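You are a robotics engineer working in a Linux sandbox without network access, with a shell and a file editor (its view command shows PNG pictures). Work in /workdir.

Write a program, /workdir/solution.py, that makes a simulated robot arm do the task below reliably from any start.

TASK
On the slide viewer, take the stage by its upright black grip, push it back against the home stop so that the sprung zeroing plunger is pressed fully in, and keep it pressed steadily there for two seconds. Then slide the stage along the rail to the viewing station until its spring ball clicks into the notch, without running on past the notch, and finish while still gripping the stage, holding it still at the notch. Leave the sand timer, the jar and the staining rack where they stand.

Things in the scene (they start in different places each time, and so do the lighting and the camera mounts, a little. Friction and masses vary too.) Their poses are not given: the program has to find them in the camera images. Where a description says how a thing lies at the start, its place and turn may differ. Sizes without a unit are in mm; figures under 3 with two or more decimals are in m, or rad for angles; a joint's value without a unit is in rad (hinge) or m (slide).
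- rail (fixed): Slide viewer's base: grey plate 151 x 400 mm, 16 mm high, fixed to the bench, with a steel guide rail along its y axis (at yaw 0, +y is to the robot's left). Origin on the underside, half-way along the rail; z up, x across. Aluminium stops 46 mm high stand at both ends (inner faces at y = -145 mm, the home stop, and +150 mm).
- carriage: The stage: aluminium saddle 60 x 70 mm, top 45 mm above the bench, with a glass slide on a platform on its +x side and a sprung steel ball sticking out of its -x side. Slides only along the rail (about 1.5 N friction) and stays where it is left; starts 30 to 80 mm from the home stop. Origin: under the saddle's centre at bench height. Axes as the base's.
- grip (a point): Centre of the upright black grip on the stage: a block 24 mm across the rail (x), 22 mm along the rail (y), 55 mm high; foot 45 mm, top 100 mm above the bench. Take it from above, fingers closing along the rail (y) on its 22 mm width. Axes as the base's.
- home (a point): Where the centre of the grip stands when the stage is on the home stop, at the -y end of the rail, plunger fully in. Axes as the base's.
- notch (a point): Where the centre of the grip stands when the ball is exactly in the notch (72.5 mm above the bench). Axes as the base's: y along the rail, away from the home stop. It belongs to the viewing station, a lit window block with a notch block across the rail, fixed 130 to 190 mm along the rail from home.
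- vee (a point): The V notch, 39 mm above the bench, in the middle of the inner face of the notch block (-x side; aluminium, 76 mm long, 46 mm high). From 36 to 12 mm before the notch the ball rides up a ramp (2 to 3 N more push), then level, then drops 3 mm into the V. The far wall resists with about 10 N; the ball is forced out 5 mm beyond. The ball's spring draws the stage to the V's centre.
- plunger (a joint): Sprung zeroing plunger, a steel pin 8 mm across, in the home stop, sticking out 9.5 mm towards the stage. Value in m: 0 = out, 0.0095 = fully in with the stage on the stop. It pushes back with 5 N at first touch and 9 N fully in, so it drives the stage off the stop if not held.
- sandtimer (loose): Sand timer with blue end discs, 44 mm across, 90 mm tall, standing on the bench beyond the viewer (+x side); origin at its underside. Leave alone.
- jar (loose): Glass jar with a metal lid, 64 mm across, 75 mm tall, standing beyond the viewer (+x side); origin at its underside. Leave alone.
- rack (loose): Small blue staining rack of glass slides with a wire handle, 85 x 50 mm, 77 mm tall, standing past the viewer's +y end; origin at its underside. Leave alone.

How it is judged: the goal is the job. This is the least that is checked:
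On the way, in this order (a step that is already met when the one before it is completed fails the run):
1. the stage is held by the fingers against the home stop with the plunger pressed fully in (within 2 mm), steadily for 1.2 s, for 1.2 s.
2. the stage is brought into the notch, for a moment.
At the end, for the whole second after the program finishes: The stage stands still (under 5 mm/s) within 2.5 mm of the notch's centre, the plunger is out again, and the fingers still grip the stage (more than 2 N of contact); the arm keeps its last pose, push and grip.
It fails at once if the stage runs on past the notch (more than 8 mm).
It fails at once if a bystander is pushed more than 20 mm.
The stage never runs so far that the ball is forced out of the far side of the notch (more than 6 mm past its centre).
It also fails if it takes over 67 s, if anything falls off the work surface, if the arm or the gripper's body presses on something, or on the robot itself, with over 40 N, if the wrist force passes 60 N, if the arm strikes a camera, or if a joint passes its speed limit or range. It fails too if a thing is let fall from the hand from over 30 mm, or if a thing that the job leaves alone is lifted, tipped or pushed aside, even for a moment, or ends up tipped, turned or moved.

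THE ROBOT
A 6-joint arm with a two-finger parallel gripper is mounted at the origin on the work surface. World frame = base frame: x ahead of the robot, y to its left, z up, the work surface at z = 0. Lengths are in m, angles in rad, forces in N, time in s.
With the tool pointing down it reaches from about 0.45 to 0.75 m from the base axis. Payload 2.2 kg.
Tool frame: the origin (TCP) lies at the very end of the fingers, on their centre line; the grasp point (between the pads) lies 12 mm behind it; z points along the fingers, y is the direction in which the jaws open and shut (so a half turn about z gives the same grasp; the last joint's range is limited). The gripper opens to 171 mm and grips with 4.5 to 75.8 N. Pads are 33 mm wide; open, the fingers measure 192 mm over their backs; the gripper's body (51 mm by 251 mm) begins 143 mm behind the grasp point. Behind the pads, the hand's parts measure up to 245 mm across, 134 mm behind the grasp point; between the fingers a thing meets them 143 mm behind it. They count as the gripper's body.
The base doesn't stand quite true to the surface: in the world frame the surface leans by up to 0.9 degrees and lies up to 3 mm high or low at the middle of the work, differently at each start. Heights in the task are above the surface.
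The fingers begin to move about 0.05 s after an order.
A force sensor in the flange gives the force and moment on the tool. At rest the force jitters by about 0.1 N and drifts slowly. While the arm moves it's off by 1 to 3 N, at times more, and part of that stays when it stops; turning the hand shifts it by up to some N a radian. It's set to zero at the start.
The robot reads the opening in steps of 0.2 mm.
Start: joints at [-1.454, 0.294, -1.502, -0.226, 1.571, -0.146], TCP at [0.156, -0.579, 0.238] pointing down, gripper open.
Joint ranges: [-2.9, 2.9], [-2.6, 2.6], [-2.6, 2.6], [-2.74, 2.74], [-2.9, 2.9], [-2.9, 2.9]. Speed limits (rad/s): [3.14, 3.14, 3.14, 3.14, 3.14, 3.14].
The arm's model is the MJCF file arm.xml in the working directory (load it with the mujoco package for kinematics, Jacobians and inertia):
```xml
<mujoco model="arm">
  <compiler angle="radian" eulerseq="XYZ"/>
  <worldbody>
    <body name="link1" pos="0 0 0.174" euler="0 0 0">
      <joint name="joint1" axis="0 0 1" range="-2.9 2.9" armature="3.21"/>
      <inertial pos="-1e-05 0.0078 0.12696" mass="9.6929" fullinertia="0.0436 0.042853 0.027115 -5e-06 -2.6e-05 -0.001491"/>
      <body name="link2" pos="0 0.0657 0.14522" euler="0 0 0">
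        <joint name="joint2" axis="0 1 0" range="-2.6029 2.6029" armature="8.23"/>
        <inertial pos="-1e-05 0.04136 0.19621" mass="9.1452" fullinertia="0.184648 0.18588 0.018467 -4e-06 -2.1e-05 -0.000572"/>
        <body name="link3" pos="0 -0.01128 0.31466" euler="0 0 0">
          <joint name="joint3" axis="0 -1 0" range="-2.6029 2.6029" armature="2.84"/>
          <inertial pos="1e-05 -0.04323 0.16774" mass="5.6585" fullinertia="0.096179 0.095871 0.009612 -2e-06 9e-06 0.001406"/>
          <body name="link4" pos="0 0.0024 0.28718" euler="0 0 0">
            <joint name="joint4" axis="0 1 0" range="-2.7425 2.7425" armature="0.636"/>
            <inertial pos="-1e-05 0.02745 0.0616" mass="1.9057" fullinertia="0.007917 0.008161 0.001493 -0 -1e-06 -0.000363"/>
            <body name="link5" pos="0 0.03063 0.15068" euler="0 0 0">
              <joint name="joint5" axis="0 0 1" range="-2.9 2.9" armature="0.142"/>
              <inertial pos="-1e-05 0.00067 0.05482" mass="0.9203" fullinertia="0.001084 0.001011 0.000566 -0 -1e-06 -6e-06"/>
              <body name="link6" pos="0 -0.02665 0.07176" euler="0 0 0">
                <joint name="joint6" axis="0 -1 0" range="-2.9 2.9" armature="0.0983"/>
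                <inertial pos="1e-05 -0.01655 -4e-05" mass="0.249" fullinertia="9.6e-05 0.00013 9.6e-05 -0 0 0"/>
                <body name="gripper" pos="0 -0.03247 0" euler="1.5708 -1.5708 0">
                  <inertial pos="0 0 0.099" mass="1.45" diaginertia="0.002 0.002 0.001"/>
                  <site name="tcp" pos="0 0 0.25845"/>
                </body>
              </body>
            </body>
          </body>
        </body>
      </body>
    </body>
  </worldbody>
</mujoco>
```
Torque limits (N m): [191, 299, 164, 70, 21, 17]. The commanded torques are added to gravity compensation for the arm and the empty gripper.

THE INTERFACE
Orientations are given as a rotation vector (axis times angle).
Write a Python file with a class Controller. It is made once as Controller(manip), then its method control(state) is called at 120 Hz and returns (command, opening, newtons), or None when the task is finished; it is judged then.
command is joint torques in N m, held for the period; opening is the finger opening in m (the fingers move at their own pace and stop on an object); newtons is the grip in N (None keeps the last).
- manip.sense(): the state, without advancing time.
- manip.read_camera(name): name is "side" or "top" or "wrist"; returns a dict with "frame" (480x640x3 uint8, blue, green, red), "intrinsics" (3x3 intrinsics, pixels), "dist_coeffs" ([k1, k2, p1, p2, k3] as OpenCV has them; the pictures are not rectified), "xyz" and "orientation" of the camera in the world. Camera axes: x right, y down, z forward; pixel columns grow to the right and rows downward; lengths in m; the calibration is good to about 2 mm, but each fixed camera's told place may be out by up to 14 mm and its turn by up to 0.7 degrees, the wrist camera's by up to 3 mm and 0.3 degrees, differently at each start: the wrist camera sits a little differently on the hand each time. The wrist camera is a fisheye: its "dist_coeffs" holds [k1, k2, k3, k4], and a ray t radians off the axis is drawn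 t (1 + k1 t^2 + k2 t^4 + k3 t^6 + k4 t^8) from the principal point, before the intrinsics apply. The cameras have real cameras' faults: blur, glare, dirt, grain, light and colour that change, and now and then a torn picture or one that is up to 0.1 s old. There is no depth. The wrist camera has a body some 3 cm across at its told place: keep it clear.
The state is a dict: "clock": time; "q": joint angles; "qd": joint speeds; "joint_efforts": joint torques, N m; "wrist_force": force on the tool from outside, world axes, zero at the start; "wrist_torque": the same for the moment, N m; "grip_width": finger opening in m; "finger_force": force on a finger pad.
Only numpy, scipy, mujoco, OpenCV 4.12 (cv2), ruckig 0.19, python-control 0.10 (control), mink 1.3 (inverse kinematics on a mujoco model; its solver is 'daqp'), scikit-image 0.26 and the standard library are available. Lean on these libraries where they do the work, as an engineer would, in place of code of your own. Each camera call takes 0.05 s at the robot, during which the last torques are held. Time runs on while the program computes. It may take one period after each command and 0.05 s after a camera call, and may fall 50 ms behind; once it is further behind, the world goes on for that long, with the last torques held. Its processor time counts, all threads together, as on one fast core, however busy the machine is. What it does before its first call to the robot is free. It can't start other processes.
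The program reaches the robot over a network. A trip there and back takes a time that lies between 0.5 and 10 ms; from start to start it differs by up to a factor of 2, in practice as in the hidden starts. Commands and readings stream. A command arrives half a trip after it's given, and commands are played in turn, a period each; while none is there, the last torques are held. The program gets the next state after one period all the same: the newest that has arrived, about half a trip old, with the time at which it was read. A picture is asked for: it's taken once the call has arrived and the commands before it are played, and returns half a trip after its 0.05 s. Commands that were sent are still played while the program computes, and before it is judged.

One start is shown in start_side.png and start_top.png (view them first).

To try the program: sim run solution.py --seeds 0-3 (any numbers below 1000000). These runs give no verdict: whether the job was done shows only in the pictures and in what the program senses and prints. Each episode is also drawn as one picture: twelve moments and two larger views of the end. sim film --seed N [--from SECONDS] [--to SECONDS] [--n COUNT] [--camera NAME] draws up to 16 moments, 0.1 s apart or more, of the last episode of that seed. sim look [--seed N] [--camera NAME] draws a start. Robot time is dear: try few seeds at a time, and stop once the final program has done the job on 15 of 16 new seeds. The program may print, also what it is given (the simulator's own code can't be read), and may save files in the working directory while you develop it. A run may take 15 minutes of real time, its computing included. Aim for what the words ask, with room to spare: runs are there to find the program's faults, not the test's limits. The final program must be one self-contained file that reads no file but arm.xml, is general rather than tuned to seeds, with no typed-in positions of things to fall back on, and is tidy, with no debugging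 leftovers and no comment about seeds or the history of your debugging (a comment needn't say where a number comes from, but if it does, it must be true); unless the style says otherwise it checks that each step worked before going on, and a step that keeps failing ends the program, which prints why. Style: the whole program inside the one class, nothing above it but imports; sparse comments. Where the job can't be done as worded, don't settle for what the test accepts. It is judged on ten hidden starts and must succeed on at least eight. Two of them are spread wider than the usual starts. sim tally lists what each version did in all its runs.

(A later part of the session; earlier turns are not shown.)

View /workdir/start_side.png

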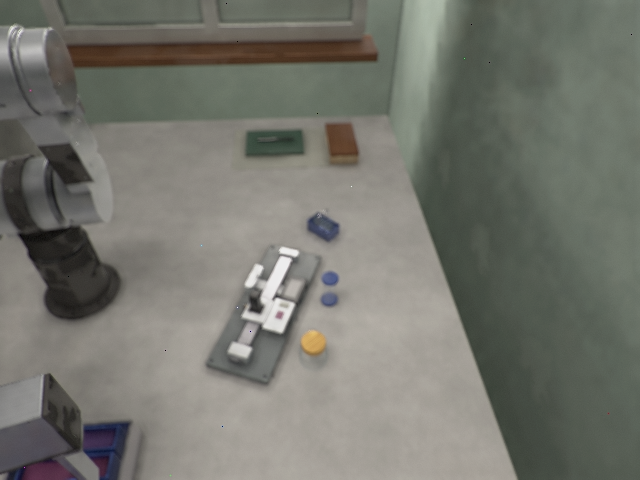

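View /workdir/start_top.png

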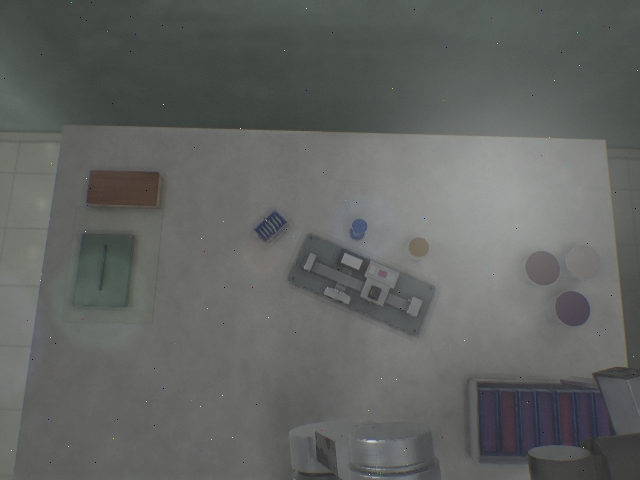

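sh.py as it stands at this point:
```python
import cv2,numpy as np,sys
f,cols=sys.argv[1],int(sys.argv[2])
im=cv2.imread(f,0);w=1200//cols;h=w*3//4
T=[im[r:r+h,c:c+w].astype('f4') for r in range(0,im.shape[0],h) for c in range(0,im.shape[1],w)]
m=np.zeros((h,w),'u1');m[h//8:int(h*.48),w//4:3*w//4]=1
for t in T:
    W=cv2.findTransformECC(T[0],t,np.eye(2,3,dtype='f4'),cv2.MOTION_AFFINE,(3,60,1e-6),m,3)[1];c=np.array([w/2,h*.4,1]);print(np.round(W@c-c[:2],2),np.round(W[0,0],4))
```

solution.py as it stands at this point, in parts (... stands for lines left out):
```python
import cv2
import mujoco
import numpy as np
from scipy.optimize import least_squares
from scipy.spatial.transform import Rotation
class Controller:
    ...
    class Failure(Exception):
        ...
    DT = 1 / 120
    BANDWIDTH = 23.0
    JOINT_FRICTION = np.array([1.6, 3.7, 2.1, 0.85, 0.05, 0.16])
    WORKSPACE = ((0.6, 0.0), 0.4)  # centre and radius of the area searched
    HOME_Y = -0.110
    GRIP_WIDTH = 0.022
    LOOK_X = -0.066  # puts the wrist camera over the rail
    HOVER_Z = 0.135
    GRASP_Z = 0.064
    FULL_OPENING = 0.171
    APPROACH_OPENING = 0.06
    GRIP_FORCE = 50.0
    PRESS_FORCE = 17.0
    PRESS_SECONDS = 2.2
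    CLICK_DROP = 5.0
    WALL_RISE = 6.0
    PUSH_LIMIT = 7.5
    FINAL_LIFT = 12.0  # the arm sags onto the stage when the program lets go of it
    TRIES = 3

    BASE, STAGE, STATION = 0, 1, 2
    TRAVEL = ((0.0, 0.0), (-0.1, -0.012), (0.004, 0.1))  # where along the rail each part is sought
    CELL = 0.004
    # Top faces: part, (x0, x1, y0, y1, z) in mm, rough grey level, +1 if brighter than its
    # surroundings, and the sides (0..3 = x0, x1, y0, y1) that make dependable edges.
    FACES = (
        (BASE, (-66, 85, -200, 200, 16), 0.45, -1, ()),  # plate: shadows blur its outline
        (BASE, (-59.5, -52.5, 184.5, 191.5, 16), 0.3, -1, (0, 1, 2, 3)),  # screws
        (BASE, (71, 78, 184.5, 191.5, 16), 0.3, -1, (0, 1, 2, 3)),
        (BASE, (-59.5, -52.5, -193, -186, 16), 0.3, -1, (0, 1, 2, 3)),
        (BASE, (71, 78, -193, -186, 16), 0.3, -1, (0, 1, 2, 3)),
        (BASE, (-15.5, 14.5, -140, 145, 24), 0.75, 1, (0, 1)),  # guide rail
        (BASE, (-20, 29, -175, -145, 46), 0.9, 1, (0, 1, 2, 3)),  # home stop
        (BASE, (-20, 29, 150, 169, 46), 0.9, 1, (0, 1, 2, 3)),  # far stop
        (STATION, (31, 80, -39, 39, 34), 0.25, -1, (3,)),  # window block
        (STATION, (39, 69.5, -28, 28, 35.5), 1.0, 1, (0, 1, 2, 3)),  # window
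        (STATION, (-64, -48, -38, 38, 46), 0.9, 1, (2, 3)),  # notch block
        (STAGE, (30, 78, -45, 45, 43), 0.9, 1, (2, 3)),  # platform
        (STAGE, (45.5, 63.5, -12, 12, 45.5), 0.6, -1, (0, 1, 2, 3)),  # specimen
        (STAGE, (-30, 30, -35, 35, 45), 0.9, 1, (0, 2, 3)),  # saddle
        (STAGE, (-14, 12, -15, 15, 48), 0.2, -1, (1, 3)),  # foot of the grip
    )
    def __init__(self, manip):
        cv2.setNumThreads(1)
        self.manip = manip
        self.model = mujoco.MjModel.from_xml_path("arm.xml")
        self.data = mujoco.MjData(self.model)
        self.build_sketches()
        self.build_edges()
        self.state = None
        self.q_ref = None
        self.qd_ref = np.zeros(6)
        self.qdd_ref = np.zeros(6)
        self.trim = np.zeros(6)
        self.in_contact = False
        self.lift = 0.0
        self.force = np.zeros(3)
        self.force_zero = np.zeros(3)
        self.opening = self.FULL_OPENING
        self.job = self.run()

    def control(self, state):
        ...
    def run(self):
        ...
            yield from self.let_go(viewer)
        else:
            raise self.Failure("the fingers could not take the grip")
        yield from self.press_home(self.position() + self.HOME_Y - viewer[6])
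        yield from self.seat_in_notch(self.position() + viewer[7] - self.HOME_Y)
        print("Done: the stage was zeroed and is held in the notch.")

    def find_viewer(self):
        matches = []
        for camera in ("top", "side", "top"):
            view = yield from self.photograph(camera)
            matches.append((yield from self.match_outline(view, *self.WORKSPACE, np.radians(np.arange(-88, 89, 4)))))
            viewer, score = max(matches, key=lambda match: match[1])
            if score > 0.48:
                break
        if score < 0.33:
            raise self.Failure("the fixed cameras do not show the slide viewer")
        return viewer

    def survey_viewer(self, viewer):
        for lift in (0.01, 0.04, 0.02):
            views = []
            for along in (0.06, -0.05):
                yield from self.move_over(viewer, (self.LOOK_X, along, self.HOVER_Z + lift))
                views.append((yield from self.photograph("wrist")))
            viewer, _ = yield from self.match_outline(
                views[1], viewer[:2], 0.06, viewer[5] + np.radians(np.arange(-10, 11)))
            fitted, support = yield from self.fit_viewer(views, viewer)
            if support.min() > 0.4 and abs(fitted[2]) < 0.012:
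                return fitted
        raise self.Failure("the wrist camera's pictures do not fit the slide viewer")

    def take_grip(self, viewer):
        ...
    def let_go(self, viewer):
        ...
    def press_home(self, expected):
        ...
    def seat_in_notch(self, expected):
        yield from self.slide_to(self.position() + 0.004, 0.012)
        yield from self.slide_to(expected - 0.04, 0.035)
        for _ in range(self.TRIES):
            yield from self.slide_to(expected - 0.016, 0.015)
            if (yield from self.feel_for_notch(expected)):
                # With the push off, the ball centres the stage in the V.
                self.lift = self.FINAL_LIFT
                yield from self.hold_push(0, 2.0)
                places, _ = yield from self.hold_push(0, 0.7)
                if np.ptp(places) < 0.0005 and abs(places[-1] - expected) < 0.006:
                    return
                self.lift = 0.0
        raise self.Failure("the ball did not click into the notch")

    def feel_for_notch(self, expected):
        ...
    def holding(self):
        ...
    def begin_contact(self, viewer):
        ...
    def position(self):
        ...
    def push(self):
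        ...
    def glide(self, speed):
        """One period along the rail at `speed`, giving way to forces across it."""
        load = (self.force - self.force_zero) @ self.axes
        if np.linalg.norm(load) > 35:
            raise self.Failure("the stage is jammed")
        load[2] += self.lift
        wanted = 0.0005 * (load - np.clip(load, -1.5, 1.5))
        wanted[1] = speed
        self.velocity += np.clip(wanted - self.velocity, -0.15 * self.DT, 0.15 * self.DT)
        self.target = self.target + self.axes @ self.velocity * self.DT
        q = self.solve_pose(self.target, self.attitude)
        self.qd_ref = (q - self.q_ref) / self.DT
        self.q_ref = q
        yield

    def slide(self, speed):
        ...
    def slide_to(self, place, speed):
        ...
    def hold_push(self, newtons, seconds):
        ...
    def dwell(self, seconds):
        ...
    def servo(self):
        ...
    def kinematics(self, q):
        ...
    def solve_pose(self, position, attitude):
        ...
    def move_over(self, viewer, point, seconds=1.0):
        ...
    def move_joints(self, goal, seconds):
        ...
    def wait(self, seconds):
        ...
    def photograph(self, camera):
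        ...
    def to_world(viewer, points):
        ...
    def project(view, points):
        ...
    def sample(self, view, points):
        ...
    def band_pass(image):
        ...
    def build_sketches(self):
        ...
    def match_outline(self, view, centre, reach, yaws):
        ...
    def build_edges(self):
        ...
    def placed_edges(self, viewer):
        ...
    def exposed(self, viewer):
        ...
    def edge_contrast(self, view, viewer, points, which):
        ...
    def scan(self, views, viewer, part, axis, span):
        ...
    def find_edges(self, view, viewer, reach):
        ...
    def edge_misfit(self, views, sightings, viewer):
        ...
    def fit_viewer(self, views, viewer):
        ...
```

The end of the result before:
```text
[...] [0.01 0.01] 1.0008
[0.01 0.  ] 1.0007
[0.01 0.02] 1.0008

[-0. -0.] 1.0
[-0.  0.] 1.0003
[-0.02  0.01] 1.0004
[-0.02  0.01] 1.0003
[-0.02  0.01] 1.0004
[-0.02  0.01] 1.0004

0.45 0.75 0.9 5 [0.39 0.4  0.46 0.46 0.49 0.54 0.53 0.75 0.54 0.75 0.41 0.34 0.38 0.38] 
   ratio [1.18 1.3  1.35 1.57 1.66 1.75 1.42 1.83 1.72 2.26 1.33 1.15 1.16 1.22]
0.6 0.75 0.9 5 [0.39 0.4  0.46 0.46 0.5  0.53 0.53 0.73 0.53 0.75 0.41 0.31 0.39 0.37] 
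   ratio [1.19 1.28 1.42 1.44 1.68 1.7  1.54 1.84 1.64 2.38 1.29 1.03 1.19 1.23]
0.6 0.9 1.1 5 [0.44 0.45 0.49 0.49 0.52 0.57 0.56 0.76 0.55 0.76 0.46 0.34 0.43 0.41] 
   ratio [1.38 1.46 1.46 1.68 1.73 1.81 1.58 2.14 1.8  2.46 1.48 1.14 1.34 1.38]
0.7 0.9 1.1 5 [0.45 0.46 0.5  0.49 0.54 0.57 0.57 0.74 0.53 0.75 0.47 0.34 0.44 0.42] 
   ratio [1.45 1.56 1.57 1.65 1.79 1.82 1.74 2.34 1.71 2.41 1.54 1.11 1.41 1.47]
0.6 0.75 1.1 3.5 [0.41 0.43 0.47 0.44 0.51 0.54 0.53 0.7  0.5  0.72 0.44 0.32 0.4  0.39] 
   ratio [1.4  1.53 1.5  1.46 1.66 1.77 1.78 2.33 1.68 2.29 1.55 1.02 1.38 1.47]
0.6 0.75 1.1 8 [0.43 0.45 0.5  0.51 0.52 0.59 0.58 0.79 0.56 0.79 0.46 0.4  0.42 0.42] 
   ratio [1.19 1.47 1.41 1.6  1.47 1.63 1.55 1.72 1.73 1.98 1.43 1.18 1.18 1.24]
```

```bash
cd /workdir; python - <<'E'
import re
s=open('solution.py').read()
s=s.replace("                self.lift = self.FINAL_LIFT\n","").replace("                self.lift = 0.0\n","").replace("        self.lift = 0.0\n","").replace("        load[2] += self.lift\n","").replace("self.hold_push(0, 2.0)","self.hold_push(0, 1.5)")
s=re.sub(r"    FINAL_LIFT.*\n","",s)
s=s.replace("), 0.9, 1,","), 1.1, 1,").replace("), 0.75, 1,","), 0.9, 1,").replace("), 0.45, -1,","), 0.7, -1,")
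a=s.index('    def find_viewer(');b=s.index('    def survey_viewer')
s=s[:a]+'''    def find_viewer(self):
        centre, reach = self.WORKSPACE
        matches = []
        for camera in ("top", "side", "wrist"):
            if camera == "wrist":
                yield from self.move_over(np.r_[centre, np.zeros(6)], (self.LOOK_X, 0, 0.24))
            view = yield from self.photograph(camera)
            matches.append((yield from self.match_outline(view, centre, reach, np.radians(np.arange(-88, 89, 4)))))
            viewer, score = max(matches, key=lambda match: match[1])
            if score > 0.43:
                break
        if score < 0.33:
            raise self.Failure("no camera shows the slide viewer")
        return viewer

'''+s[b:]
open('solution.py','w').write(s)
E
python mkdev.py; cp dev.py fault.py; cat >> fault.py <<'E'
B2=Controller
class Controller(B2):
    n=0;g=0
    def match_outline(s,*a):
        v,sc=yield from super().match_outline(*a); s.n+=1
        return v,(0 if s.n<3 else sc)
    def take_grip(s,v):
        s.g+=1; v=v.copy()
        if s.g==1: v[:3]=s.to_world(v,np.array([0,.034,0]))
        r=yield from super().take_grip(v); print('grip',r); return r
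E
sim run fault.py --seeds 19; cat solution.py
```

```text
seed 19: ran (47.22 s, 0.1 s of it while the program computed)
  peaks (forces smoothed over 0.04 s; joint_speed as a share of its limit): {'wrist_N': 36.17, 'joint_speed': 0.31}
  printed:
    match 0.73
    match 0.43
    match 0.62
    match 0.70
    fit [ 0.5444  0.1515  0.0011  0.0071 -0.0048 -0.3548 -0.0652  0.0619] [0.94 0.94 0.83]
    grip False
    match 0.70
    fit [ 0.5444  0.1515  0.0011  0.0059 -0.0034 -0.3547 -0.0717  0.062 ] [0.94 0.93 0.85]
    grip True
    home err -2.0 mm
    notch err 1.1 mm
    Done: the stage was zeroed and is held in the notch.
    data/r_15695250.pkl
seed 19 drawn, picture: /workdir/pics/film_18_19.png
1 run
import cv2
import mujoco
import numpy as np
from scipy.optimize import least_squares
from scipy.spatial.transform import Rotation


class Controller:
    """Finds the slide viewer, zeroes its stage on the home stop and slides it into the notch.

    The job is a generator that yields once per control period. Viewer frame: origin under the
    middle of the guide rail, y along it. A viewer estimate is the vector
    (x, y, z, roll, pitch, yaw, stage y, notch y).
    """

    class Failure(Exception):
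        pass

    DT = 1 / 120
    BANDWIDTH = 23.0
    JOINT_FRICTION = np.array([1.6, 3.7, 2.1, 0.85, 0.05, 0.16])

    WORKSPACE = ((0.6, 0.0), 0.4)  # centre and radius of the area searched
    HOME_Y = -0.110
    GRIP_WIDTH = 0.022
    LOOK_X = -0.066  # puts the wrist camera over the rail
    HOVER_Z = 0.135
    GRASP_Z = 0.064
    FULL_OPENING = 0.171
    APPROACH_OPENING = 0.06
    GRIP_FORCE = 50.0
    PRESS_FORCE = 17.0
    PRESS_SECONDS = 2.2
    CLICK_DROP = 5.0
    WALL_RISE = 6.0
    PUSH_LIMIT = 7.5
    TRIES = 3

    BASE, STAGE, STATION = 0, 1, 2
    TRAVEL = ((0.0, 0.0), (-0.1, -0.012), (0.004, 0.1))  # where along the rail each part is sought
    CELL = 0.004
    # Top faces: part, (x0, x1, y0, y1, z) in mm, rough grey level, +1 if brighter than its
    # surroundings, and the sides (0..3 = x0, x1, y0, y1) that make dependable edges.
    FACES = (
        (BASE, (-66, 85, -200, 200, 16), 0.7, -1, ()),  # plate: shadows blur its outline
        (BASE, (-59.5, -52.5, 184.5, 191.5, 16), 0.3, -1, (0, 1, 2, 3)),  # screws
        (BASE, (71, 78, 184.5, 191.5, 16), 0.3, -1, (0, 1, 2, 3)),
        (BASE, (-59.5, -52.5, -193, -186, 16), 0.3, -1, (0, 1, 2, 3)),
        (BASE, (71, 78, -193, -186, 16), 0.3, -1, (0, 1, 2, 3)),
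        (BASE, (-15.5, 14.5, -140, 145, 24), 0.9, 1, (0, 1)),  # guide rail
        (BASE, (-20, 29, -175, -145, 46), 1.1, 1, (0, 1, 2, 3)),  # home stop
        (BASE, (-20, 29, 150, 169, 46), 1.1, 1, (0, 1, 2, 3)),  # far stop
        (STATION, (31, 80, -39, 39, 34), 0.25, -1, (3,)),  # window block
        (STATION, (39, 69.5, -28, 28, 35.5), 1.0, 1, (0, 1, 2, 3)),  # window
        (STATION, (-64, -48, -38, 38, 46), 1.1, 1, (2, 3)),  # notch block
        (STAGE, (30, 78, -45, 45, 43), 1.1, 1, (2, 3)),  # platform
        (STAGE, (45.5, 63.5, -12, 12, 45.5), 0.6, -1, (0, 1, 2, 3)),  # specimen
        (STAGE, (-30, 30, -35, 35, 45), 1.1, 1, (0, 2, 3)),  # saddle
        (STAGE, (-14, 12, -15, 15, 48), 0.2, -1, (1, 3)),  # foot of the grip
    )

    def __init__(self, manip):
        cv2.setNumThreads(1)
        self.manip = manip
        self.model = mujoco.MjModel.from_xml_path("arm.xml")
        self.data = mujoco.MjData(self.model)
        self.build_sketches()
        self.build_edges()
        self.state = None
        self.q_ref = None
        self.qd_ref = np.zeros(6)
        self.qdd_ref = np.zeros(6)
        self.trim = np.zeros(6)
        self.in_contact = False
        self.force = np.zeros(3)
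        self.force_zero = np.zeros(3)
        self.opening = self.FULL_OPENING
        self.job = self.run()

    def control(self, state):
        self.state = state
        if self.q_ref is None:
            self.q_ref = np.array(state["q"])
        self.force += 0.15 * (state["wrist_force"] - self.force)
        try:
            next(self.job)
        except StopIteration:
            return None
        except self.Failure as why:
            print("Stopped:", why)
            return None
        return self.servo(), self.opening, self.GRIP_FORCE

    # ---- The job

    def run(self):
        yield from self.wait(0.2)
        viewer = yield from self.find_viewer()
        for _ in range(self.TRIES):
            viewer = yield from self.survey_viewer(viewer)
            if (yield from self.take_grip(viewer)):
                break
            yield from self.let_go(viewer)
        else:
            raise self.Failure("the fingers could not take the grip")
        yield from self.press_home(self.position() + self.HOME_Y - viewer[6])
        yield from self.seat_in_notch(self.position() + viewer[7] - self.HOME_Y)
        print("Done: the stage was zeroed and is held in the notch.")

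    def find_viewer(self):
        centre, reach = self.WORKSPACE
        matches = []
        for camera in ("top", "side", "wrist"):
            if camera == "wrist":
                yield from self.move_over(np.r_[centre, np.zeros(6)], (self.LOOK_X, 0, 0.24))
            view = yield from self.photograph(camera)
            matches.append((yield from self.match_outline(view, centre, reach, np.radians(np.arange(-88, 89, 4)))))
            viewer, score = max(matches, key=lambda match: match[1])
            if score > 0.43:
                break
        if score < 0.33:
            raise self.Failure("no camera shows the slide viewer")
        return viewer

    def survey_viewer(self, viewer):
        for lift in (0.01, 0.04, 0.02):
            views = []
            for along in (0.06, -0.05):
                yield from self.move_over(viewer, (self.LOOK_X, along, self.HOVER_Z + lift))
                views.append((yield from self.photograph("wrist")))
            viewer, _ = yield from self.match_outline(
                views[1], viewer[:2], 0.06, viewer[5] + np.radians(np.arange(-10, 11)))
            fitted, support = yield from self.fit_viewer(views, viewer)
            if support.min() > 0.4 and abs(fitted[2]) < 0.012:
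                return fitted
        raise self.Failure("the wrist camera's pictures do not fit the slide viewer")

    def take_grip(self, viewer):
        self.opening = self.APPROACH_OPENING
        yield from self.move_over(viewer, (0, viewer[6], self.HOVER_Z))
        yield from self.wait(0.3)
        self.force_zero = self.force.copy()
        for _ in self.move_over(viewer, (0, viewer[6], self.GRASP_Z), 1.6):
            if np.linalg.norm(self.force - self.force_zero) > 12:
                return False
            yield
        yield from self.wait(0.4)
        self.force_zero = self.force.copy()
        self.begin_contact(viewer)
        for opening in np.arange(self.opening, 0.008, -0.04 * self.DT):
            self.opening = opening
            yield from self.glide(0)
        yield from self.dwell(0.4)
        return self.holding()

    def let_go(self, viewer):
        self.in_contact = False
        self.qd_ref = self.qdd_ref = np.zeros(6)
        self.opening = self.APPROACH_OPENING
        yield from self.wait(0.4)
        yield from self.move_over(viewer, (0, viewer[6], self.HOVER_Z))
        self.opening = self.FULL_OPENING

    def press_home(self, expected):
        """Presses well above the plunger's force and checks that the stage stands on the stop."""
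        for _ in range(self.TRIES):
            while self.push() > -self.PRESS_FORCE:
                if self.position() < expected - 0.015:
                    raise self.Failure("the home stop is not where it was seen")
                yield from self.slide(-0.03 if self.position() > expected + 0.02 else -0.01)
            yield from self.hold_push(-self.PRESS_FORCE, 0.6)
            places, pushes = yield from self.hold_push(-self.PRESS_FORCE, self.PRESS_SECONDS)
            if np.ptp(places) < 0.0006 and pushes.max() < 4 - self.PRESS_FORCE and places[-1] < expected + 0.008:
                return
            yield from self.slide_to(self.position() + 0.012, 0.012)
        raise self.Failure("the stage would not stay pressed against the home stop")

    def seat_in_notch(self, expected):
        yield from self.slide_to(self.position() + 0.004, 0.012)
        yield from self.slide_to(expected - 0.04, 0.035)
        for _ in range(self.TRIES):
            yield from self.slide_to(expected - 0.016, 0.015)
            if (yield from self.feel_for_notch(expected)):
                # With the push off, the ball centres the stage in the V.
                yield from self.hold_push(0, 1.5)
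                places, _ = yield from self.hold_push(0, 0.7)
                if np.ptp(places) < 0.0005 and abs(places[-1] - expected) < 0.006:
                    return
        raise self.Failure("the ball did not click into the notch")

    def feel_for_notch(self, expected):
        """Creeps on until the push collapses (the ball drops) and climbs again (the far wall)."""
        peak, dip = -np.inf, np.inf
        while self.position() < expected + 0.005:
            push = self.push()
            peak = max(peak, push)
            if push < peak - self.CLICK_DROP:
                dip = min(dip, push)
            if push > dip + self.WALL_RISE:
                return True
            if push > self.PUSH_LIMIT and self.position() > expected - 0.005:
                break
            yield from self.slide(0.005)
        return False

    def holding(self):
        return abs(self.state["grip_width"] - self.GRIP_WIDTH) < 0.004 and self.state["finger_force"] > 10

    # ---- Motion along the rail

    def begin_contact(self, viewer):
        self.axes = Rotation.from_euler("xyz", viewer[3:6]).as_matrix()
        self.target, self.attitude, _ = self.kinematics(self.q_ref)
        self.velocity = np.zeros(3)
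        self.in_contact = True

    def position(self):
        return self.kinematics(self.state["q"])[0] @ self.axes[:, 1]

    def push(self):
        return (self.force_zero - self.force) @ self.axes[:, 1]

    def glide(self, speed):
        """One period along the rail at `speed`, giving way to forces across it."""
        load = (self.force - self.force_zero) @ self.axes
        if np.linalg.norm(load) > 35:
            raise self.Failure("the stage is jammed")
        wanted = 0.0005 * (load - np.clip(load, -1.5, 1.5))
        wanted[1] = speed
        self.velocity += np.clip(wanted - self.velocity, -0.15 * self.DT, 0.15 * self.DT)
        self.target = self.target + self.axes @ self.velocity * self.DT
        q = self.solve_pose(self.target, self.attitude)
        self.qd_ref = (q - self.q_ref) / self.DT
        self.q_ref = q
        yield

    def slide(self, speed):
        if not self.holding():
            raise self.Failure("the grip slipped from the fingers")
        yield from self.glide(speed)

    def slide_to(self, place, speed):
        direction = np.sign(place - self.position())
        while direction * (place - self.position()) > 0:
            yield from self.slide(direction * speed)

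    def hold_push(self, newtons, seconds):
        """Regulates the push along the rail; gives the positions and pushes that it saw."""
        record = []
        for _ in range(round(seconds / self.DT)):
            record.append((self.position(), self.push()))
            yield from self.slide(np.clip(0.001 * (newtons - self.push()), -0.004, 0.004))
        return np.array(record).T

    def dwell(self, seconds):
        for _ in range(round(seconds / self.DT)):
            yield from self.glide(0)

    # ---- The arm

    def servo(self):
        q, qd, w = self.state["q"], self.state["qd"], self.BANDWIDTH
        self.data.qpos[:] = q
        self.data.qvel[:] = self.qd_ref
        mujoco.mj_forward(self.model, self.data)
        inertia = np.zeros((6, 6))
        mujoco.mj_fullM(self.model, self.data, inertia)
        error = self.q_ref - q
        # In contact the integrator is frozen, which leaves the arm a plain spring.
        if not self.in_contact:
            self.trim += inertia @ error * 4 * w * w * self.DT
        acceleration = self.qdd_ref + w * w * error + 1.6 * w * (self.qd_ref - qd)
        friction = self.JOINT_FRICTION * np.tanh(self.qd_ref / 0.003)
        return inertia @ acceleration + self.trim + friction

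    def kinematics(self, q):
        self.data.qpos[:] = q
        mujoco.mj_kinematics(self.model, self.data)
        mujoco.mj_comPos(self.model, self.data)
        jacobian = np.zeros((6, 6))
        mujoco.mj_jacSite(self.model, self.data, jacobian[:3], jacobian[3:], 0)
        return self.data.site_xpos[0].copy(), self.data.site_xmat[0].reshape(3, 3).copy(), jacobian

    def solve_pose(self, position, attitude):
        q = self.q_ref.copy()
        for _ in range(60):
            p, r, jacobian = self.kinematics(q)
            error = np.r_[position - p, Rotation.from_matrix(attitude @ r.T).as_rotvec()]
            if np.abs(error).max() < 1e-7 and np.all(np.abs(q) < self.model.jnt_range[:, 1] - 0.05):
                return q
            step = np.linalg.solve(jacobian, error)
            q += step / max(1, np.abs(step).max() / 0.25)
        raise self.Failure("the viewer is out of the arm's reach")

    def move_over(self, viewer, point, seconds=1.0):
        """Points the hand down at `point` of the viewer frame, jaws along the rail."""
        attitude = Rotation.from_euler("xyz", viewer[3:6]).as_matrix() @ np.diag([1.0, -1, -1])
        target = self.to_world(viewer, np.array(point))
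        if np.linalg.norm(target - self.kinematics(self.q_ref)[0]) > 0.25:
            yield from self.move_joints(self.solve_pose(target + (0, 0, 0.12), attitude), 1.0)
        yield from self.move_joints(self.solve_pose(target, attitude), seconds)

    def move_joints(self, goal, seconds):
        start, span = self.q_ref, goal - self.q_ref
        steps = round(max(seconds, 1.9 * np.abs(span).max()) / self.DT)
        seconds = steps * self.DT
        for u in np.linspace(0, 1, steps + 1)[1:]:
            self.q_ref = start + span * u ** 3 * (10 - 15 * u + 6 * u * u)
            self.qd_ref = span * 30 * (u * (1 - u)) ** 2 / seconds
            self.qdd_ref = span * 60 * u * (1 - u) * (1 - 2 * u) / seconds ** 2
            yield

    def wait(self, seconds):
        for _ in range(round(seconds / self.DT)):
            yield

    # ---- Vision

    def photograph(self, camera):
        """The median of three pictures, which drops tears and much of the grain."""
        yield from self.wait(0.3)
        frames = []
        for _ in range(3):
            view = self.manip.read_camera(camera)
            frames.append(view["frame"][..., 1])
            yield from self.wait(0.08)
        a, b, c = frames
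        median = np.maximum(np.minimum(a, b), np.minimum(np.maximum(a, b), c))
        return dict(view, grey=cv2.GaussianBlur(median.astype(np.float32), (0, 0), 0.7))

    @staticmethod
    def to_world(viewer, points):
        return points @ Rotation.from_euler("xyz", viewer[3:6]).as_matrix().T + viewer[:3]

    @staticmethod
    def project(view, points):
        rays = (points - view["xyz"]) @ Rotation.from_rotvec(view["orientation"]).as_matrix()
        k, lens = view["dist_coeffs"], view["intrinsics"]
        x, y = rays[..., 0] / rays[..., 2], rays[..., 1] / rays[..., 2]
        r2 = x * x + y * y + 1e-12
        if len(k) == 4:
            t = np.arctan(np.sqrt(r2))
            scale = t * np.polyval(np.r_[k[::-1], 1], t * t) / np.sqrt(r2)
            u, v = x * scale, y * scale
        else:
            scale = np.polyval([k[4], k[1], k[0], 1], r2)
            u = x * scale + 2 * k[2] * x * y + k[3] * (r2 + 2 * x * x)
            v = y * scale + 2 * k[3] * x * y + k[2] * (r2 + 2 * y * y)
        return np.stack([lens[0, 0] * u + lens[0, 2], lens[1, 1] * v + lens[1, 2]], -1)

    def sample(self, view, points):
        pixels = self.project(view, points).astype(np.float32)
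        return cv2.remap(view["grey"], pixels, None, cv2.INTER_LINEAR, borderMode=cv2.BORDER_REPLICATE)

    @staticmethod
    def band_pass(image):
        return np.tanh((cv2.GaussianBlur(image, (0, 0), 0.8) - cv2.GaussianBlur(image, (0, 0), 5)) / 0.2)

    def build_sketches(self):
        """Plan views of the base alone, and of what the stage and the station add at mid-range."""
        x, y = np.meshgrid(np.arange(-25, 26) * self.CELL, np.arange(-55, 56) * self.CELL)
        sketches = []
        for shown in (self.BASE, self.STAGE, self.STATION):
            sketch = np.ones(x.shape)
            for part, box, grey, _, _ in self.FACES:
                if part in (self.BASE, shown):
                    x0, x1, y0, y1, _ = np.array(box) / 1000
                    along = y - np.mean(self.TRAVEL[part])
                    depth = np.min([x - x0, x1 - x, along - y0, y1 - along], 0)
                    sketch += np.clip(0.5 + depth / self.CELL, 0, 1) * (grey - sketch)
            sketches.append(self.band_pass(np.log(sketch).astype(np.float32)))
        self.sketches = [sketches[0], sketches[1] - sketches[0], sketches[2] - sketches[0]]

    def match_outline(self, view, centre, reach, yaws):
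        """Correlates the sketches with a plan view of the bench, each part free along the rail."""
        half = round((reach + 0.22) / self.CELL)
        steps = np.arange(-half, half + 1) * self.CELL
        grid = np.stack(np.meshgrid(centre[0] + steps, centre[1] + steps, [0.03]), -1)[:, :, 0]
        plan = np.log(self.sample(view, grid) + 8)
        yield
        plan = self.band_pass(plan)
        rows, columns = self.sketches[0].shape
        norm = np.linalg.norm(sum(self.sketches))
        best, viewer = -np.inf, None
        for yaw in yaws:
            turned = cv2.warpAffine(plan, cv2.getRotationMatrix2D((half, half), np.degrees(yaw), 1), plan.shape)
            scores = 0
            for sketch, travel in zip(self.sketches, self.TRAVEL):
                yield
                slack = np.ones((2 * round(np.ptp(travel) / self.CELL / 2) + 1, 1), np.uint8)
                scores += cv2.dilate(cv2.matchTemplate(turned, sketch, cv2.TM_CCORR), slack)
            energy = cv2.boxFilter(turned ** 2 + 0.02, -1, (columns, rows), anchor=(0, 0), normalize=False)
            scores /= norm * np.sqrt(energy[:scores.shape[0], :scores.shape[1]])
            _, score, _, (i, j) = cv2.minMaxLoc(scores)
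            if score > best:
                offset = Rotation.from_euler("z", yaw).apply([steps[i + columns // 2], steps[j + rows // 2], 0])
                best, viewer = score, np.r_[centre + offset[:2], 0, 0, 0, yaw, np.mean(self.TRAVEL[1:], 1)]
        return viewer, best

    def build_edges(self):
        rows = []
        for part, box, _, sign, sides in self.FACES:
            for side in sides:
                across, along = side // 2, 1 - side // 2
                low, high = box[2 * along] + 3, box[2 * along + 1] - 3
                for spot in np.linspace(low, high, int(np.clip((high - low) / 2, 2, 6) + (high - low) // 12)):
                    point, normal = np.array([0.0, 0.0, box[4]]), np.zeros(3)
                    point[across], point[along] = box[side], spot
                    normal[across] = 1 if side % 2 else -1
                    rows.append((point / 1000, normal, part, sign))
        self.edge_point, self.edge_normal, self.edge_part, self.edge_sign = map(np.array, zip(*rows))
        self.edge_tangent = np.cross(self.edge_normal, (0, 0, 1))

    def placed_edges(self, viewer):
        return self.edge_point + np.outer(np.r_[0, viewer[6:]][self.edge_part], (0, 1, 0))

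    def exposed(self, viewer):
        """Which edges lie clear of the stage's saddle and platform."""
        x, y, _ = self.placed_edges(viewer).T
        return (self.edge_part == self.STAGE) | (x < -0.035) | (np.abs(y - viewer[6]) > 0.05)

    def edge_contrast(self, view, viewer, points, which):
        """Relative step in brightness, of the expected sign, at points[edge, candidate]."""
        normal = 0.001 * self.edge_normal[which, None]
        inside, outside = (self.sample(view, self.to_world(viewer, points + s * normal)) for s in (-1, 1))
        return self.edge_sign[which, None] * (inside - outside) / (inside + outside + 16)

    def scan(self, views, viewer, part, axis, span):
        """The shift along `axis` within `span` at which a part's edges are seen best."""
        which = (self.edge_part == part) & (self.edge_normal[:, axis] != 0)
        shifts = np.arange(*span, 0.001)
        points = self.edge_point[which, None] + np.outer(shifts, np.eye(3)[axis])
        score = sum(np.tanh(self.edge_contrast(v, viewer, points, which) / 0.06).sum(0) for v in views)
        return shifts[score.argmax()]

    def find_edges(self, view, viewer, reach):
        offsets = np.linspace(-reach, reach, 25)
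        points = self.placed_edges(viewer)[:, None] + offsets[:, None] * self.edge_normal[:, None]
        contrast = sum(self.edge_contrast(view, viewer, points + s * self.edge_tangent[:, None], slice(None))
                       for s in (-0.001, 0.001)) / 2
        peak = contrast.argmax(1)
        found = (peak > 0) & (peak < len(offsets) - 1) & (contrast.max(1) > 0.015)
        return self.to_world(viewer, points[np.arange(len(peak)), peak]), found & self.exposed(viewer)

    def edge_misfit(self, views, sightings, viewer):
        """Distances in mm between the model's edges and the sight lines to the edges found."""
        axes = Rotation.from_euler("xyz", viewer[3:6]).as_matrix()
        model = self.placed_edges(viewer)
        misfit = []
        for view, (points, _) in zip(views, sightings):
            eye, rays = (view["xyz"] - viewer[:3]) @ axes, (points - view["xyz"]) @ axes
            hits = eye + rays * ((model[:, 2] - eye[2]) / rays[:, 2])[:, None]
            misfit.append(1000 * ((hits - model) * self.edge_normal).sum(1))
        return np.array(misfit)

    def fit_viewer(self, views, viewer):
        """Fits the model's edges; also gives the share of each part's edges that were seen."""
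        viewer = viewer.copy()
        prior = np.array([0, 0, 1 / 0.002, 1 / 0.005, 1 / 0.005, 0, 0, 0])
        for reach in (0.006, 0.005, 0.005, 0.003, 0.0025, 0.0025):
            if reach > 0.0045:
                for axis in (0, 1):
                    shift = self.scan(views, viewer, self.BASE, axis, (-0.02, 0.02))
                    viewer[:3] = self.to_world(viewer, shift * np.eye(3)[axis])
                yield
                viewer[6:] = [self.scan(views, viewer, p, 1, self.TRAVEL[p]) for p in (self.STAGE, self.STATION)]
            sightings = []
            for view in views:
                yield
                sightings.append(self.find_edges(view, viewer, reach))
            found = np.array([seen for _, seen in sightings])
            for _ in range(3):
                yield
                weight = found / np.hypot(1, self.edge_misfit(views, sightings, viewer) / (250 * reach))
                viewer = least_squares(
                    lambda v: np.r_[(weight * self.edge_misfit(views, sightings, v)).ravel(), prior * v],
                    viewer, method="lm", max_nfev=2).x
        good = found & (np.abs(self.edge_misfit(views, sightings, viewer)) < 1.2)
        exposed = self.exposed(viewer)
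        return viewer, np.array([good[:, exposed & (self.edge_part == part)].mean() for part in range(3)])
```

```bash
cd /workdir; python - <<'E'
s=open('solution.py').read()
s=s.replace("        self.in_contact = False\n        self.force =","        self.in_contact = False\n        self.axes = self.target = self.attitude = self.velocity = None\n        self.force =")
s=s.replace('''        yield from self.seat_in_notch(self.position() + viewer[7] - self.HOME_Y)
        print("Done: the stage was zeroed and is held in the notch.")
''','''        home, distance = self.position(), viewer[7] - self.HOME_Y
        yield from self.seat_in_notch(home + distance)
        print(f"Done: stage zeroed and held in the notch, {1000 * (self.position() - home):.1f} mm "
              f"from home (seen at {1000 * distance:.1f} mm).")
''')
open('solution.py','w').write(s)
E
sim run solution.py --seeds 1000-1007
```

```text
seed 1000: ran (32.34 s)
  peaks (forces smoothed over 0.04 s; joint_speed as a share of its limit): {'wrist_N': 31.36, 'joint_speed': 0.31}
  printed:
    Done: stage zeroed and held in the notch, 141.5 mm from home (seen at 141.2 mm).
seed 1001: ran (30.96 s)
  peaks (forces smoothed over 0.04 s; joint_speed as a share of its limit): {'wrist_N': 30.95, 'joint_speed': 0.31}
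  printed:
    Done: stage zeroed and held in the notch, 142.1 mm from home (seen at 141.4 mm).
seed 1002: ran (33.61 s)
  peaks (forces smoothed over 0.04 s; joint_speed as a share of its limit): {'wrist_N': 23.09, 'joint_speed': 0.31}
  printed:
    Done: stage zeroed and held in the notch, 163.3 mm from home (seen at 162.9 mm).
seed 1003: ran (33.97 s)
  peaks (forces smoothed over 0.04 s; joint_speed as a share of its limit): {'wrist_N': 44.65, 'joint_speed': 0.31}
  printed:
    Done: stage zeroed and held in the notch, 173.4 mm from home (seen at 171.9 mm).
seed 1004: ran (32.88 s)
  peaks (forces smoothed over 0.04 s; joint_speed as a share of its limit): {'wrist_N': 42.02, 'joint_speed': 0.31}
  printed:
    Done: stage zeroed and held in the notch, 180.3 mm from home (seen at 178.9 mm).
seed 1005: ran (34.23 s)
  peaks (forces smoothed over 0.04 s; joint_speed as a share of its limit): {'wrist_N': 39.81, 'joint_speed': 0.31}
  printed:
    Done: stage zeroed and held in the notch, 188.7 mm from home (seen at 187.4 mm).
seed 1006: ran (33.27 s)
  peaks (forces smoothed over 0.04 s; joint_speed as a share of its limit): {'wrist_N': 30.21, 'joint_speed': 0.31}
  printed:
    Done: stage zeroed and held in the notch, 150.1 mm from home (seen at 149.6 mm).
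seed 1007: ran (34.14 s)
  peaks (forces smoothed over 0.04 s; joint_speed as a share of its limit): {'wrist_N': 30.0, 'joint_speed': 0.31}
  printed:
    Done: stage zeroed and held in the notch, 183.7 mm from home (seen at 182.8 mm).
seed 1000 drawn, picture: /workdir/pics/film_26_1000.png
seed 1001 drawn, picture: /workdir/pics/film_26_1001.png
seed 1002 drawn, picture: /workdir/pics/film_26_1002.png
seed 1003 drawn, picture: /workdir/pics/film_26_1003.png
seed 1004 drawn, picture: /workdir/pics/film_26_1004.png
seed 1005 drawn, picture: /workdir/pics/film_26_1005.png
seed 1006 drawn, picture: /workdir/pics/film_26_1006.png
seed 1007 drawn, picture: /workdir/pics/film_26_1007.png
8 run
```

```bash
cd /workdir; sim run solution.py --seeds 1008-1015 | grep -v drawn; python -c "
import cv2,glob,numpy as np
T=[]
for s in range(1000,1016):
  im=cv2.imread(glob.glob(f'pics/film_*_{s}.png')[0]);c=cv2.resize(im[775:965,130:450],None,fx=1.5,fy=1.5,interpolation=cv2.INTER_CUBIC);cv2.putText(c,str(s),(5,20),0,.7,(0,0,255),2);T.append(c)
cv2.imwrite('m.png',np.vstack([np.hstack(T[i:i+4]) for i in range(0,16,4)]))"; f=$(sim film --seed 1003 --from 32.4 --to 33.9 --n 6 --camera wrist | awk '{print $NF}'); python sh.py $f 3; sim tally solution.py
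```

View /workdir/m.png

View /workdir/pics/film_26_1003.png

```text
seed 1008: ran (32.92 s)
  peaks (forces smoothed over 0.04 s; joint_speed as a share of its limit): {'wrist_N': 31.8, 'joint_speed': 0.31}
  printed:
    Done: stage zeroed and held in the notch, 180.7 mm from home (seen at 179.7 mm).
seed 1009: ran (32.72 s)
  peaks (forces smoothed over 0.04 s; joint_speed as a share of its limit): {'wrist_N': 38.51, 'joint_speed': 0.31}
  printed:
    Done: stage zeroed and held in the notch, 166.6 mm from home (seen at 165.4 mm).
seed 1010: ran (32.72 s)
  peaks (forces smoothed over 0.04 s; joint_speed as a share of its limit): {'wrist_N': 35.18, 'joint_speed': 0.31}
  printed:
    Done: stage zeroed and held in the notch, 174.8 mm from home (seen at 174.1 mm).
seed 1011: ran (33.8 s)
  peaks (forces smoothed over 0.04 s; joint_speed as a share of its limit): {'wrist_N': 32.89, 'joint_speed': 0.31}
  printed:
    Done: stage zeroed and held in the notch, 153.8 mm from home (seen at 153.7 mm).
seed 1012: ran (34.72 s)
  peaks (forces smoothed over 0.04 s; joint_speed as a share of its limit): {'wrist_N': 32.87, 'joint_speed': 0.31}
  printed:
    Done: stage zeroed and held in the notch, 169.9 mm from home (seen at 169.2 mm).
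seed 1013: ran (33.17 s)
  peaks (forces smoothed over 0.04 s; joint_speed as a share of its limit): {'wrist_N': 33.92, 'joint_speed': 0.31}
  printed:
    Done: stage zeroed and held in the notch, 144.4 mm from home (seen at 143.6 mm).
seed 1014: ran (32.79 s)
  peaks (forces smoothed over 0.04 s; joint_speed as a share of its limit): {'wrist_N': 34.77, 'joint_speed': 0.31}
  printed:
    Done: stage zeroed and held in the notch, 144.0 mm from home (seen at 144.0 mm).
seed 1015: ran (32.47 s)
  peaks (forces smoothed over 0.04 s; joint_speed as a share of its limit): {'wrist_N': 36.56, 'joint_speed': 0.31}
  printed:
    Done: stage zeroed and held in the notch, 138.8 mm from home (seen at 138.6 mm).
8 run
[-0.  0.] 1.0
[-0.02 -0.01] 1.0006
[-0.03  0.01] 1.0007
[-0.03  0.01] 1.0006
[-0.02  0.02] 1.0002
[-0.03  0.02] 1.0006
version 1, probe0.py: 1 runs, on seeds 1; peak wrist force 3 N, highest fall 0 mm, largest shift of a thing to be left alone 0 mm
version 2, probe1.py: 2 runs, on seeds 1-2; peak wrist force 0 N, highest fall 0 mm, largest shift of a thing to be left alone 0 mm
version 3, probe1.py: 2 runs, on seeds 1-2; peak wrist force 3 N, highest fall 0 mm, largest shift of a thing to be left alone 0 mm
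version 4, dev.py: 2 runs, on seeds 2-3; peak wrist force 35 N, highest fall 0 mm, largest shift of a thing to be left alone 0 mm
version 5, solution.py: 1 runs, on seeds 2; peak wrist force 35 N, highest fall 0 mm, largest shift of a thing to be left alone 0 mm
version 6, dev.py: 5 runs, on seeds 12,15,35,42,44; peak wrist force 43 N, highest fall 0 mm, largest shift of a thing to be left alone 0 mm
version 7, dev.py: 4 runs, on seeds 12,15,42,44; peak wrist force 40 N, highest fall 0 mm, largest shift of a thing to be left alone 0 mm
version 8, fault.py: 1 runs, on seeds 19; peak wrist force 36 N, highest fall 0 mm, largest shift of a thing to be left alone 0 mm
version 9, solution.py as it stands: 16 runs, on seeds 1000-1015; peak wrist force 45 N, highest fall 0 mm, largest shift of a thing to be left alone 0 mm
```

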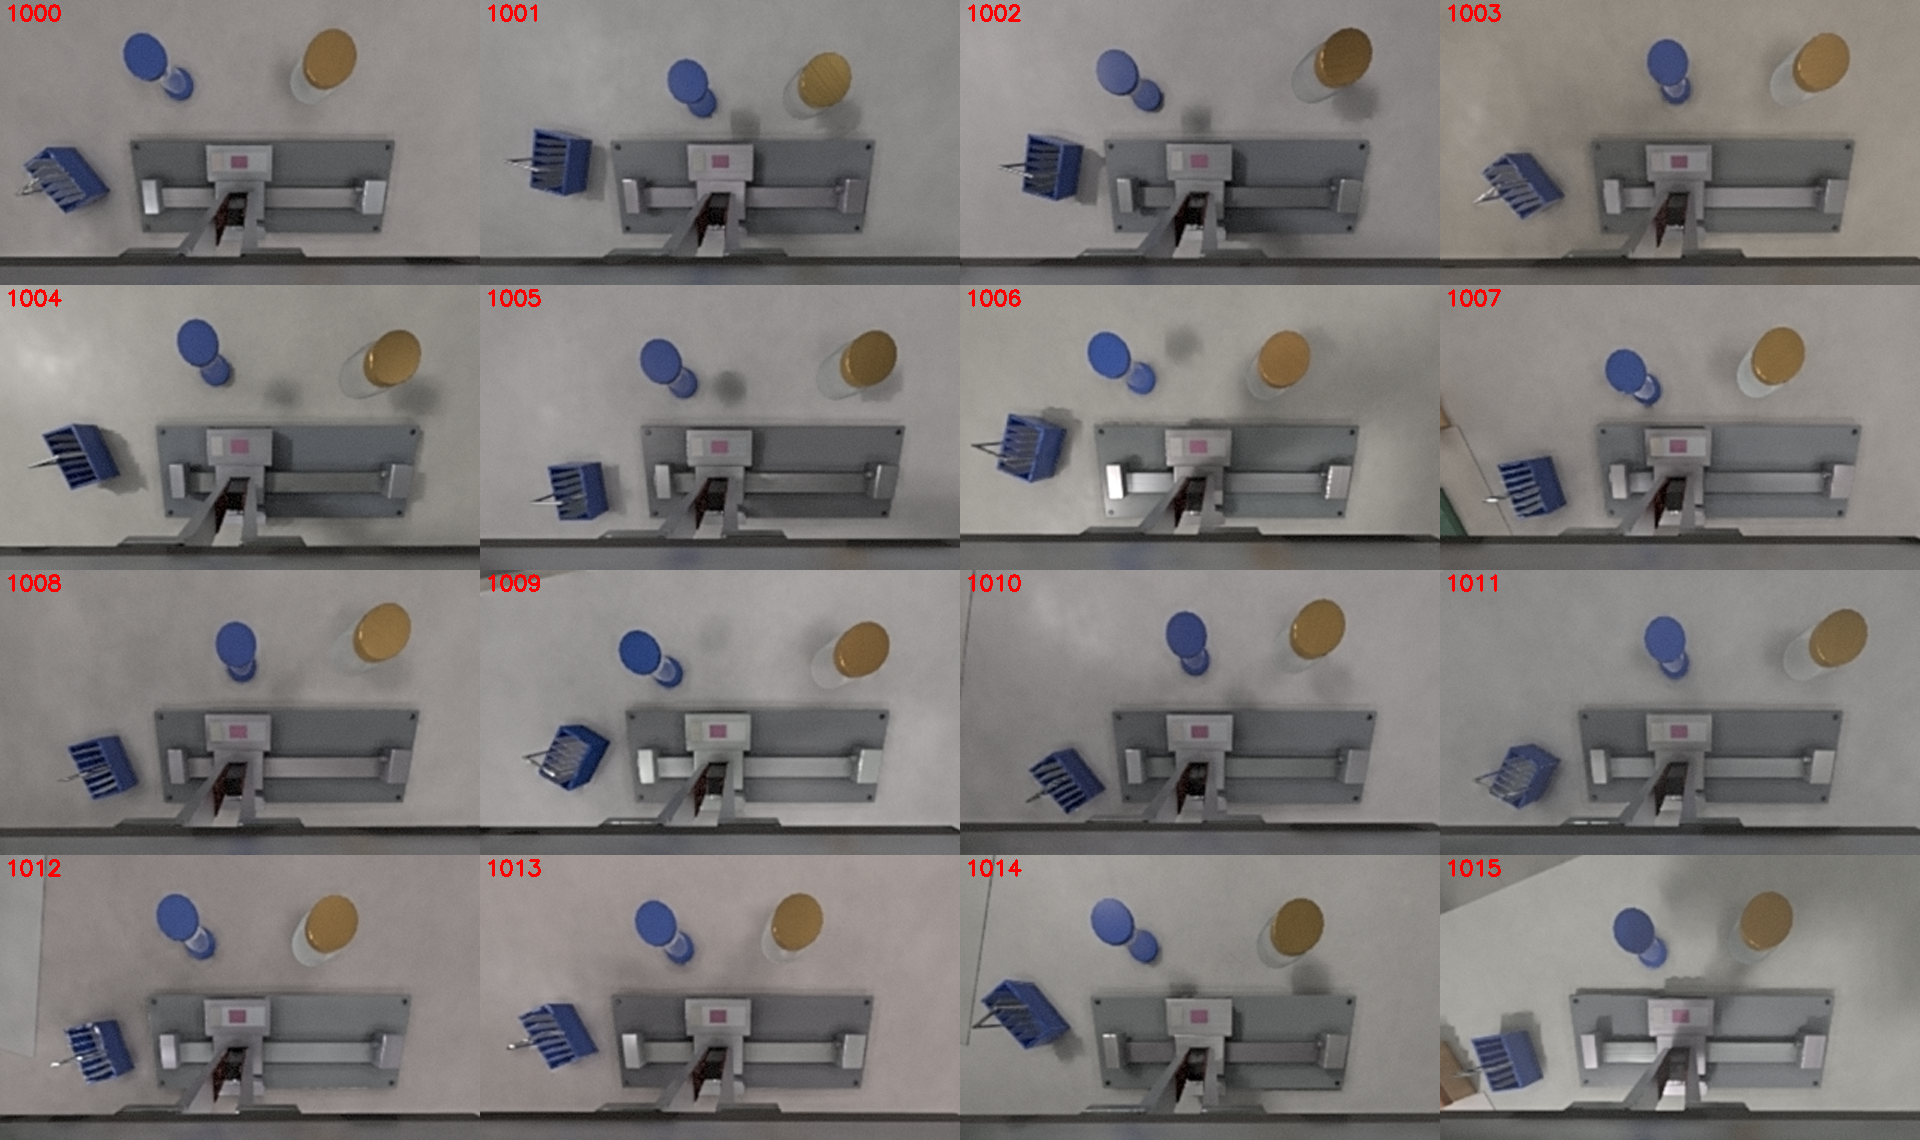

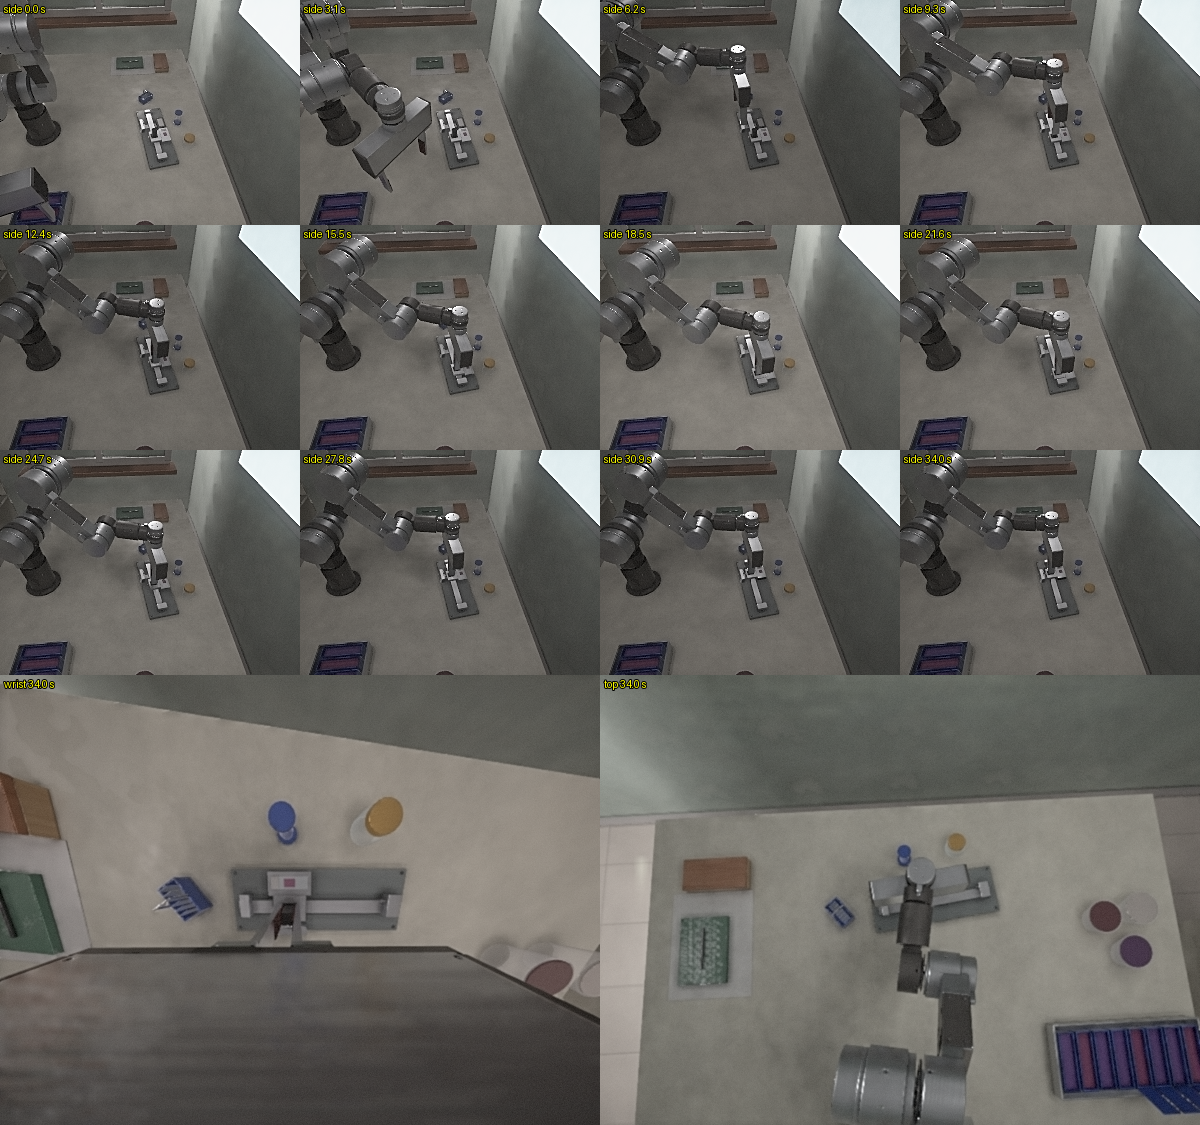

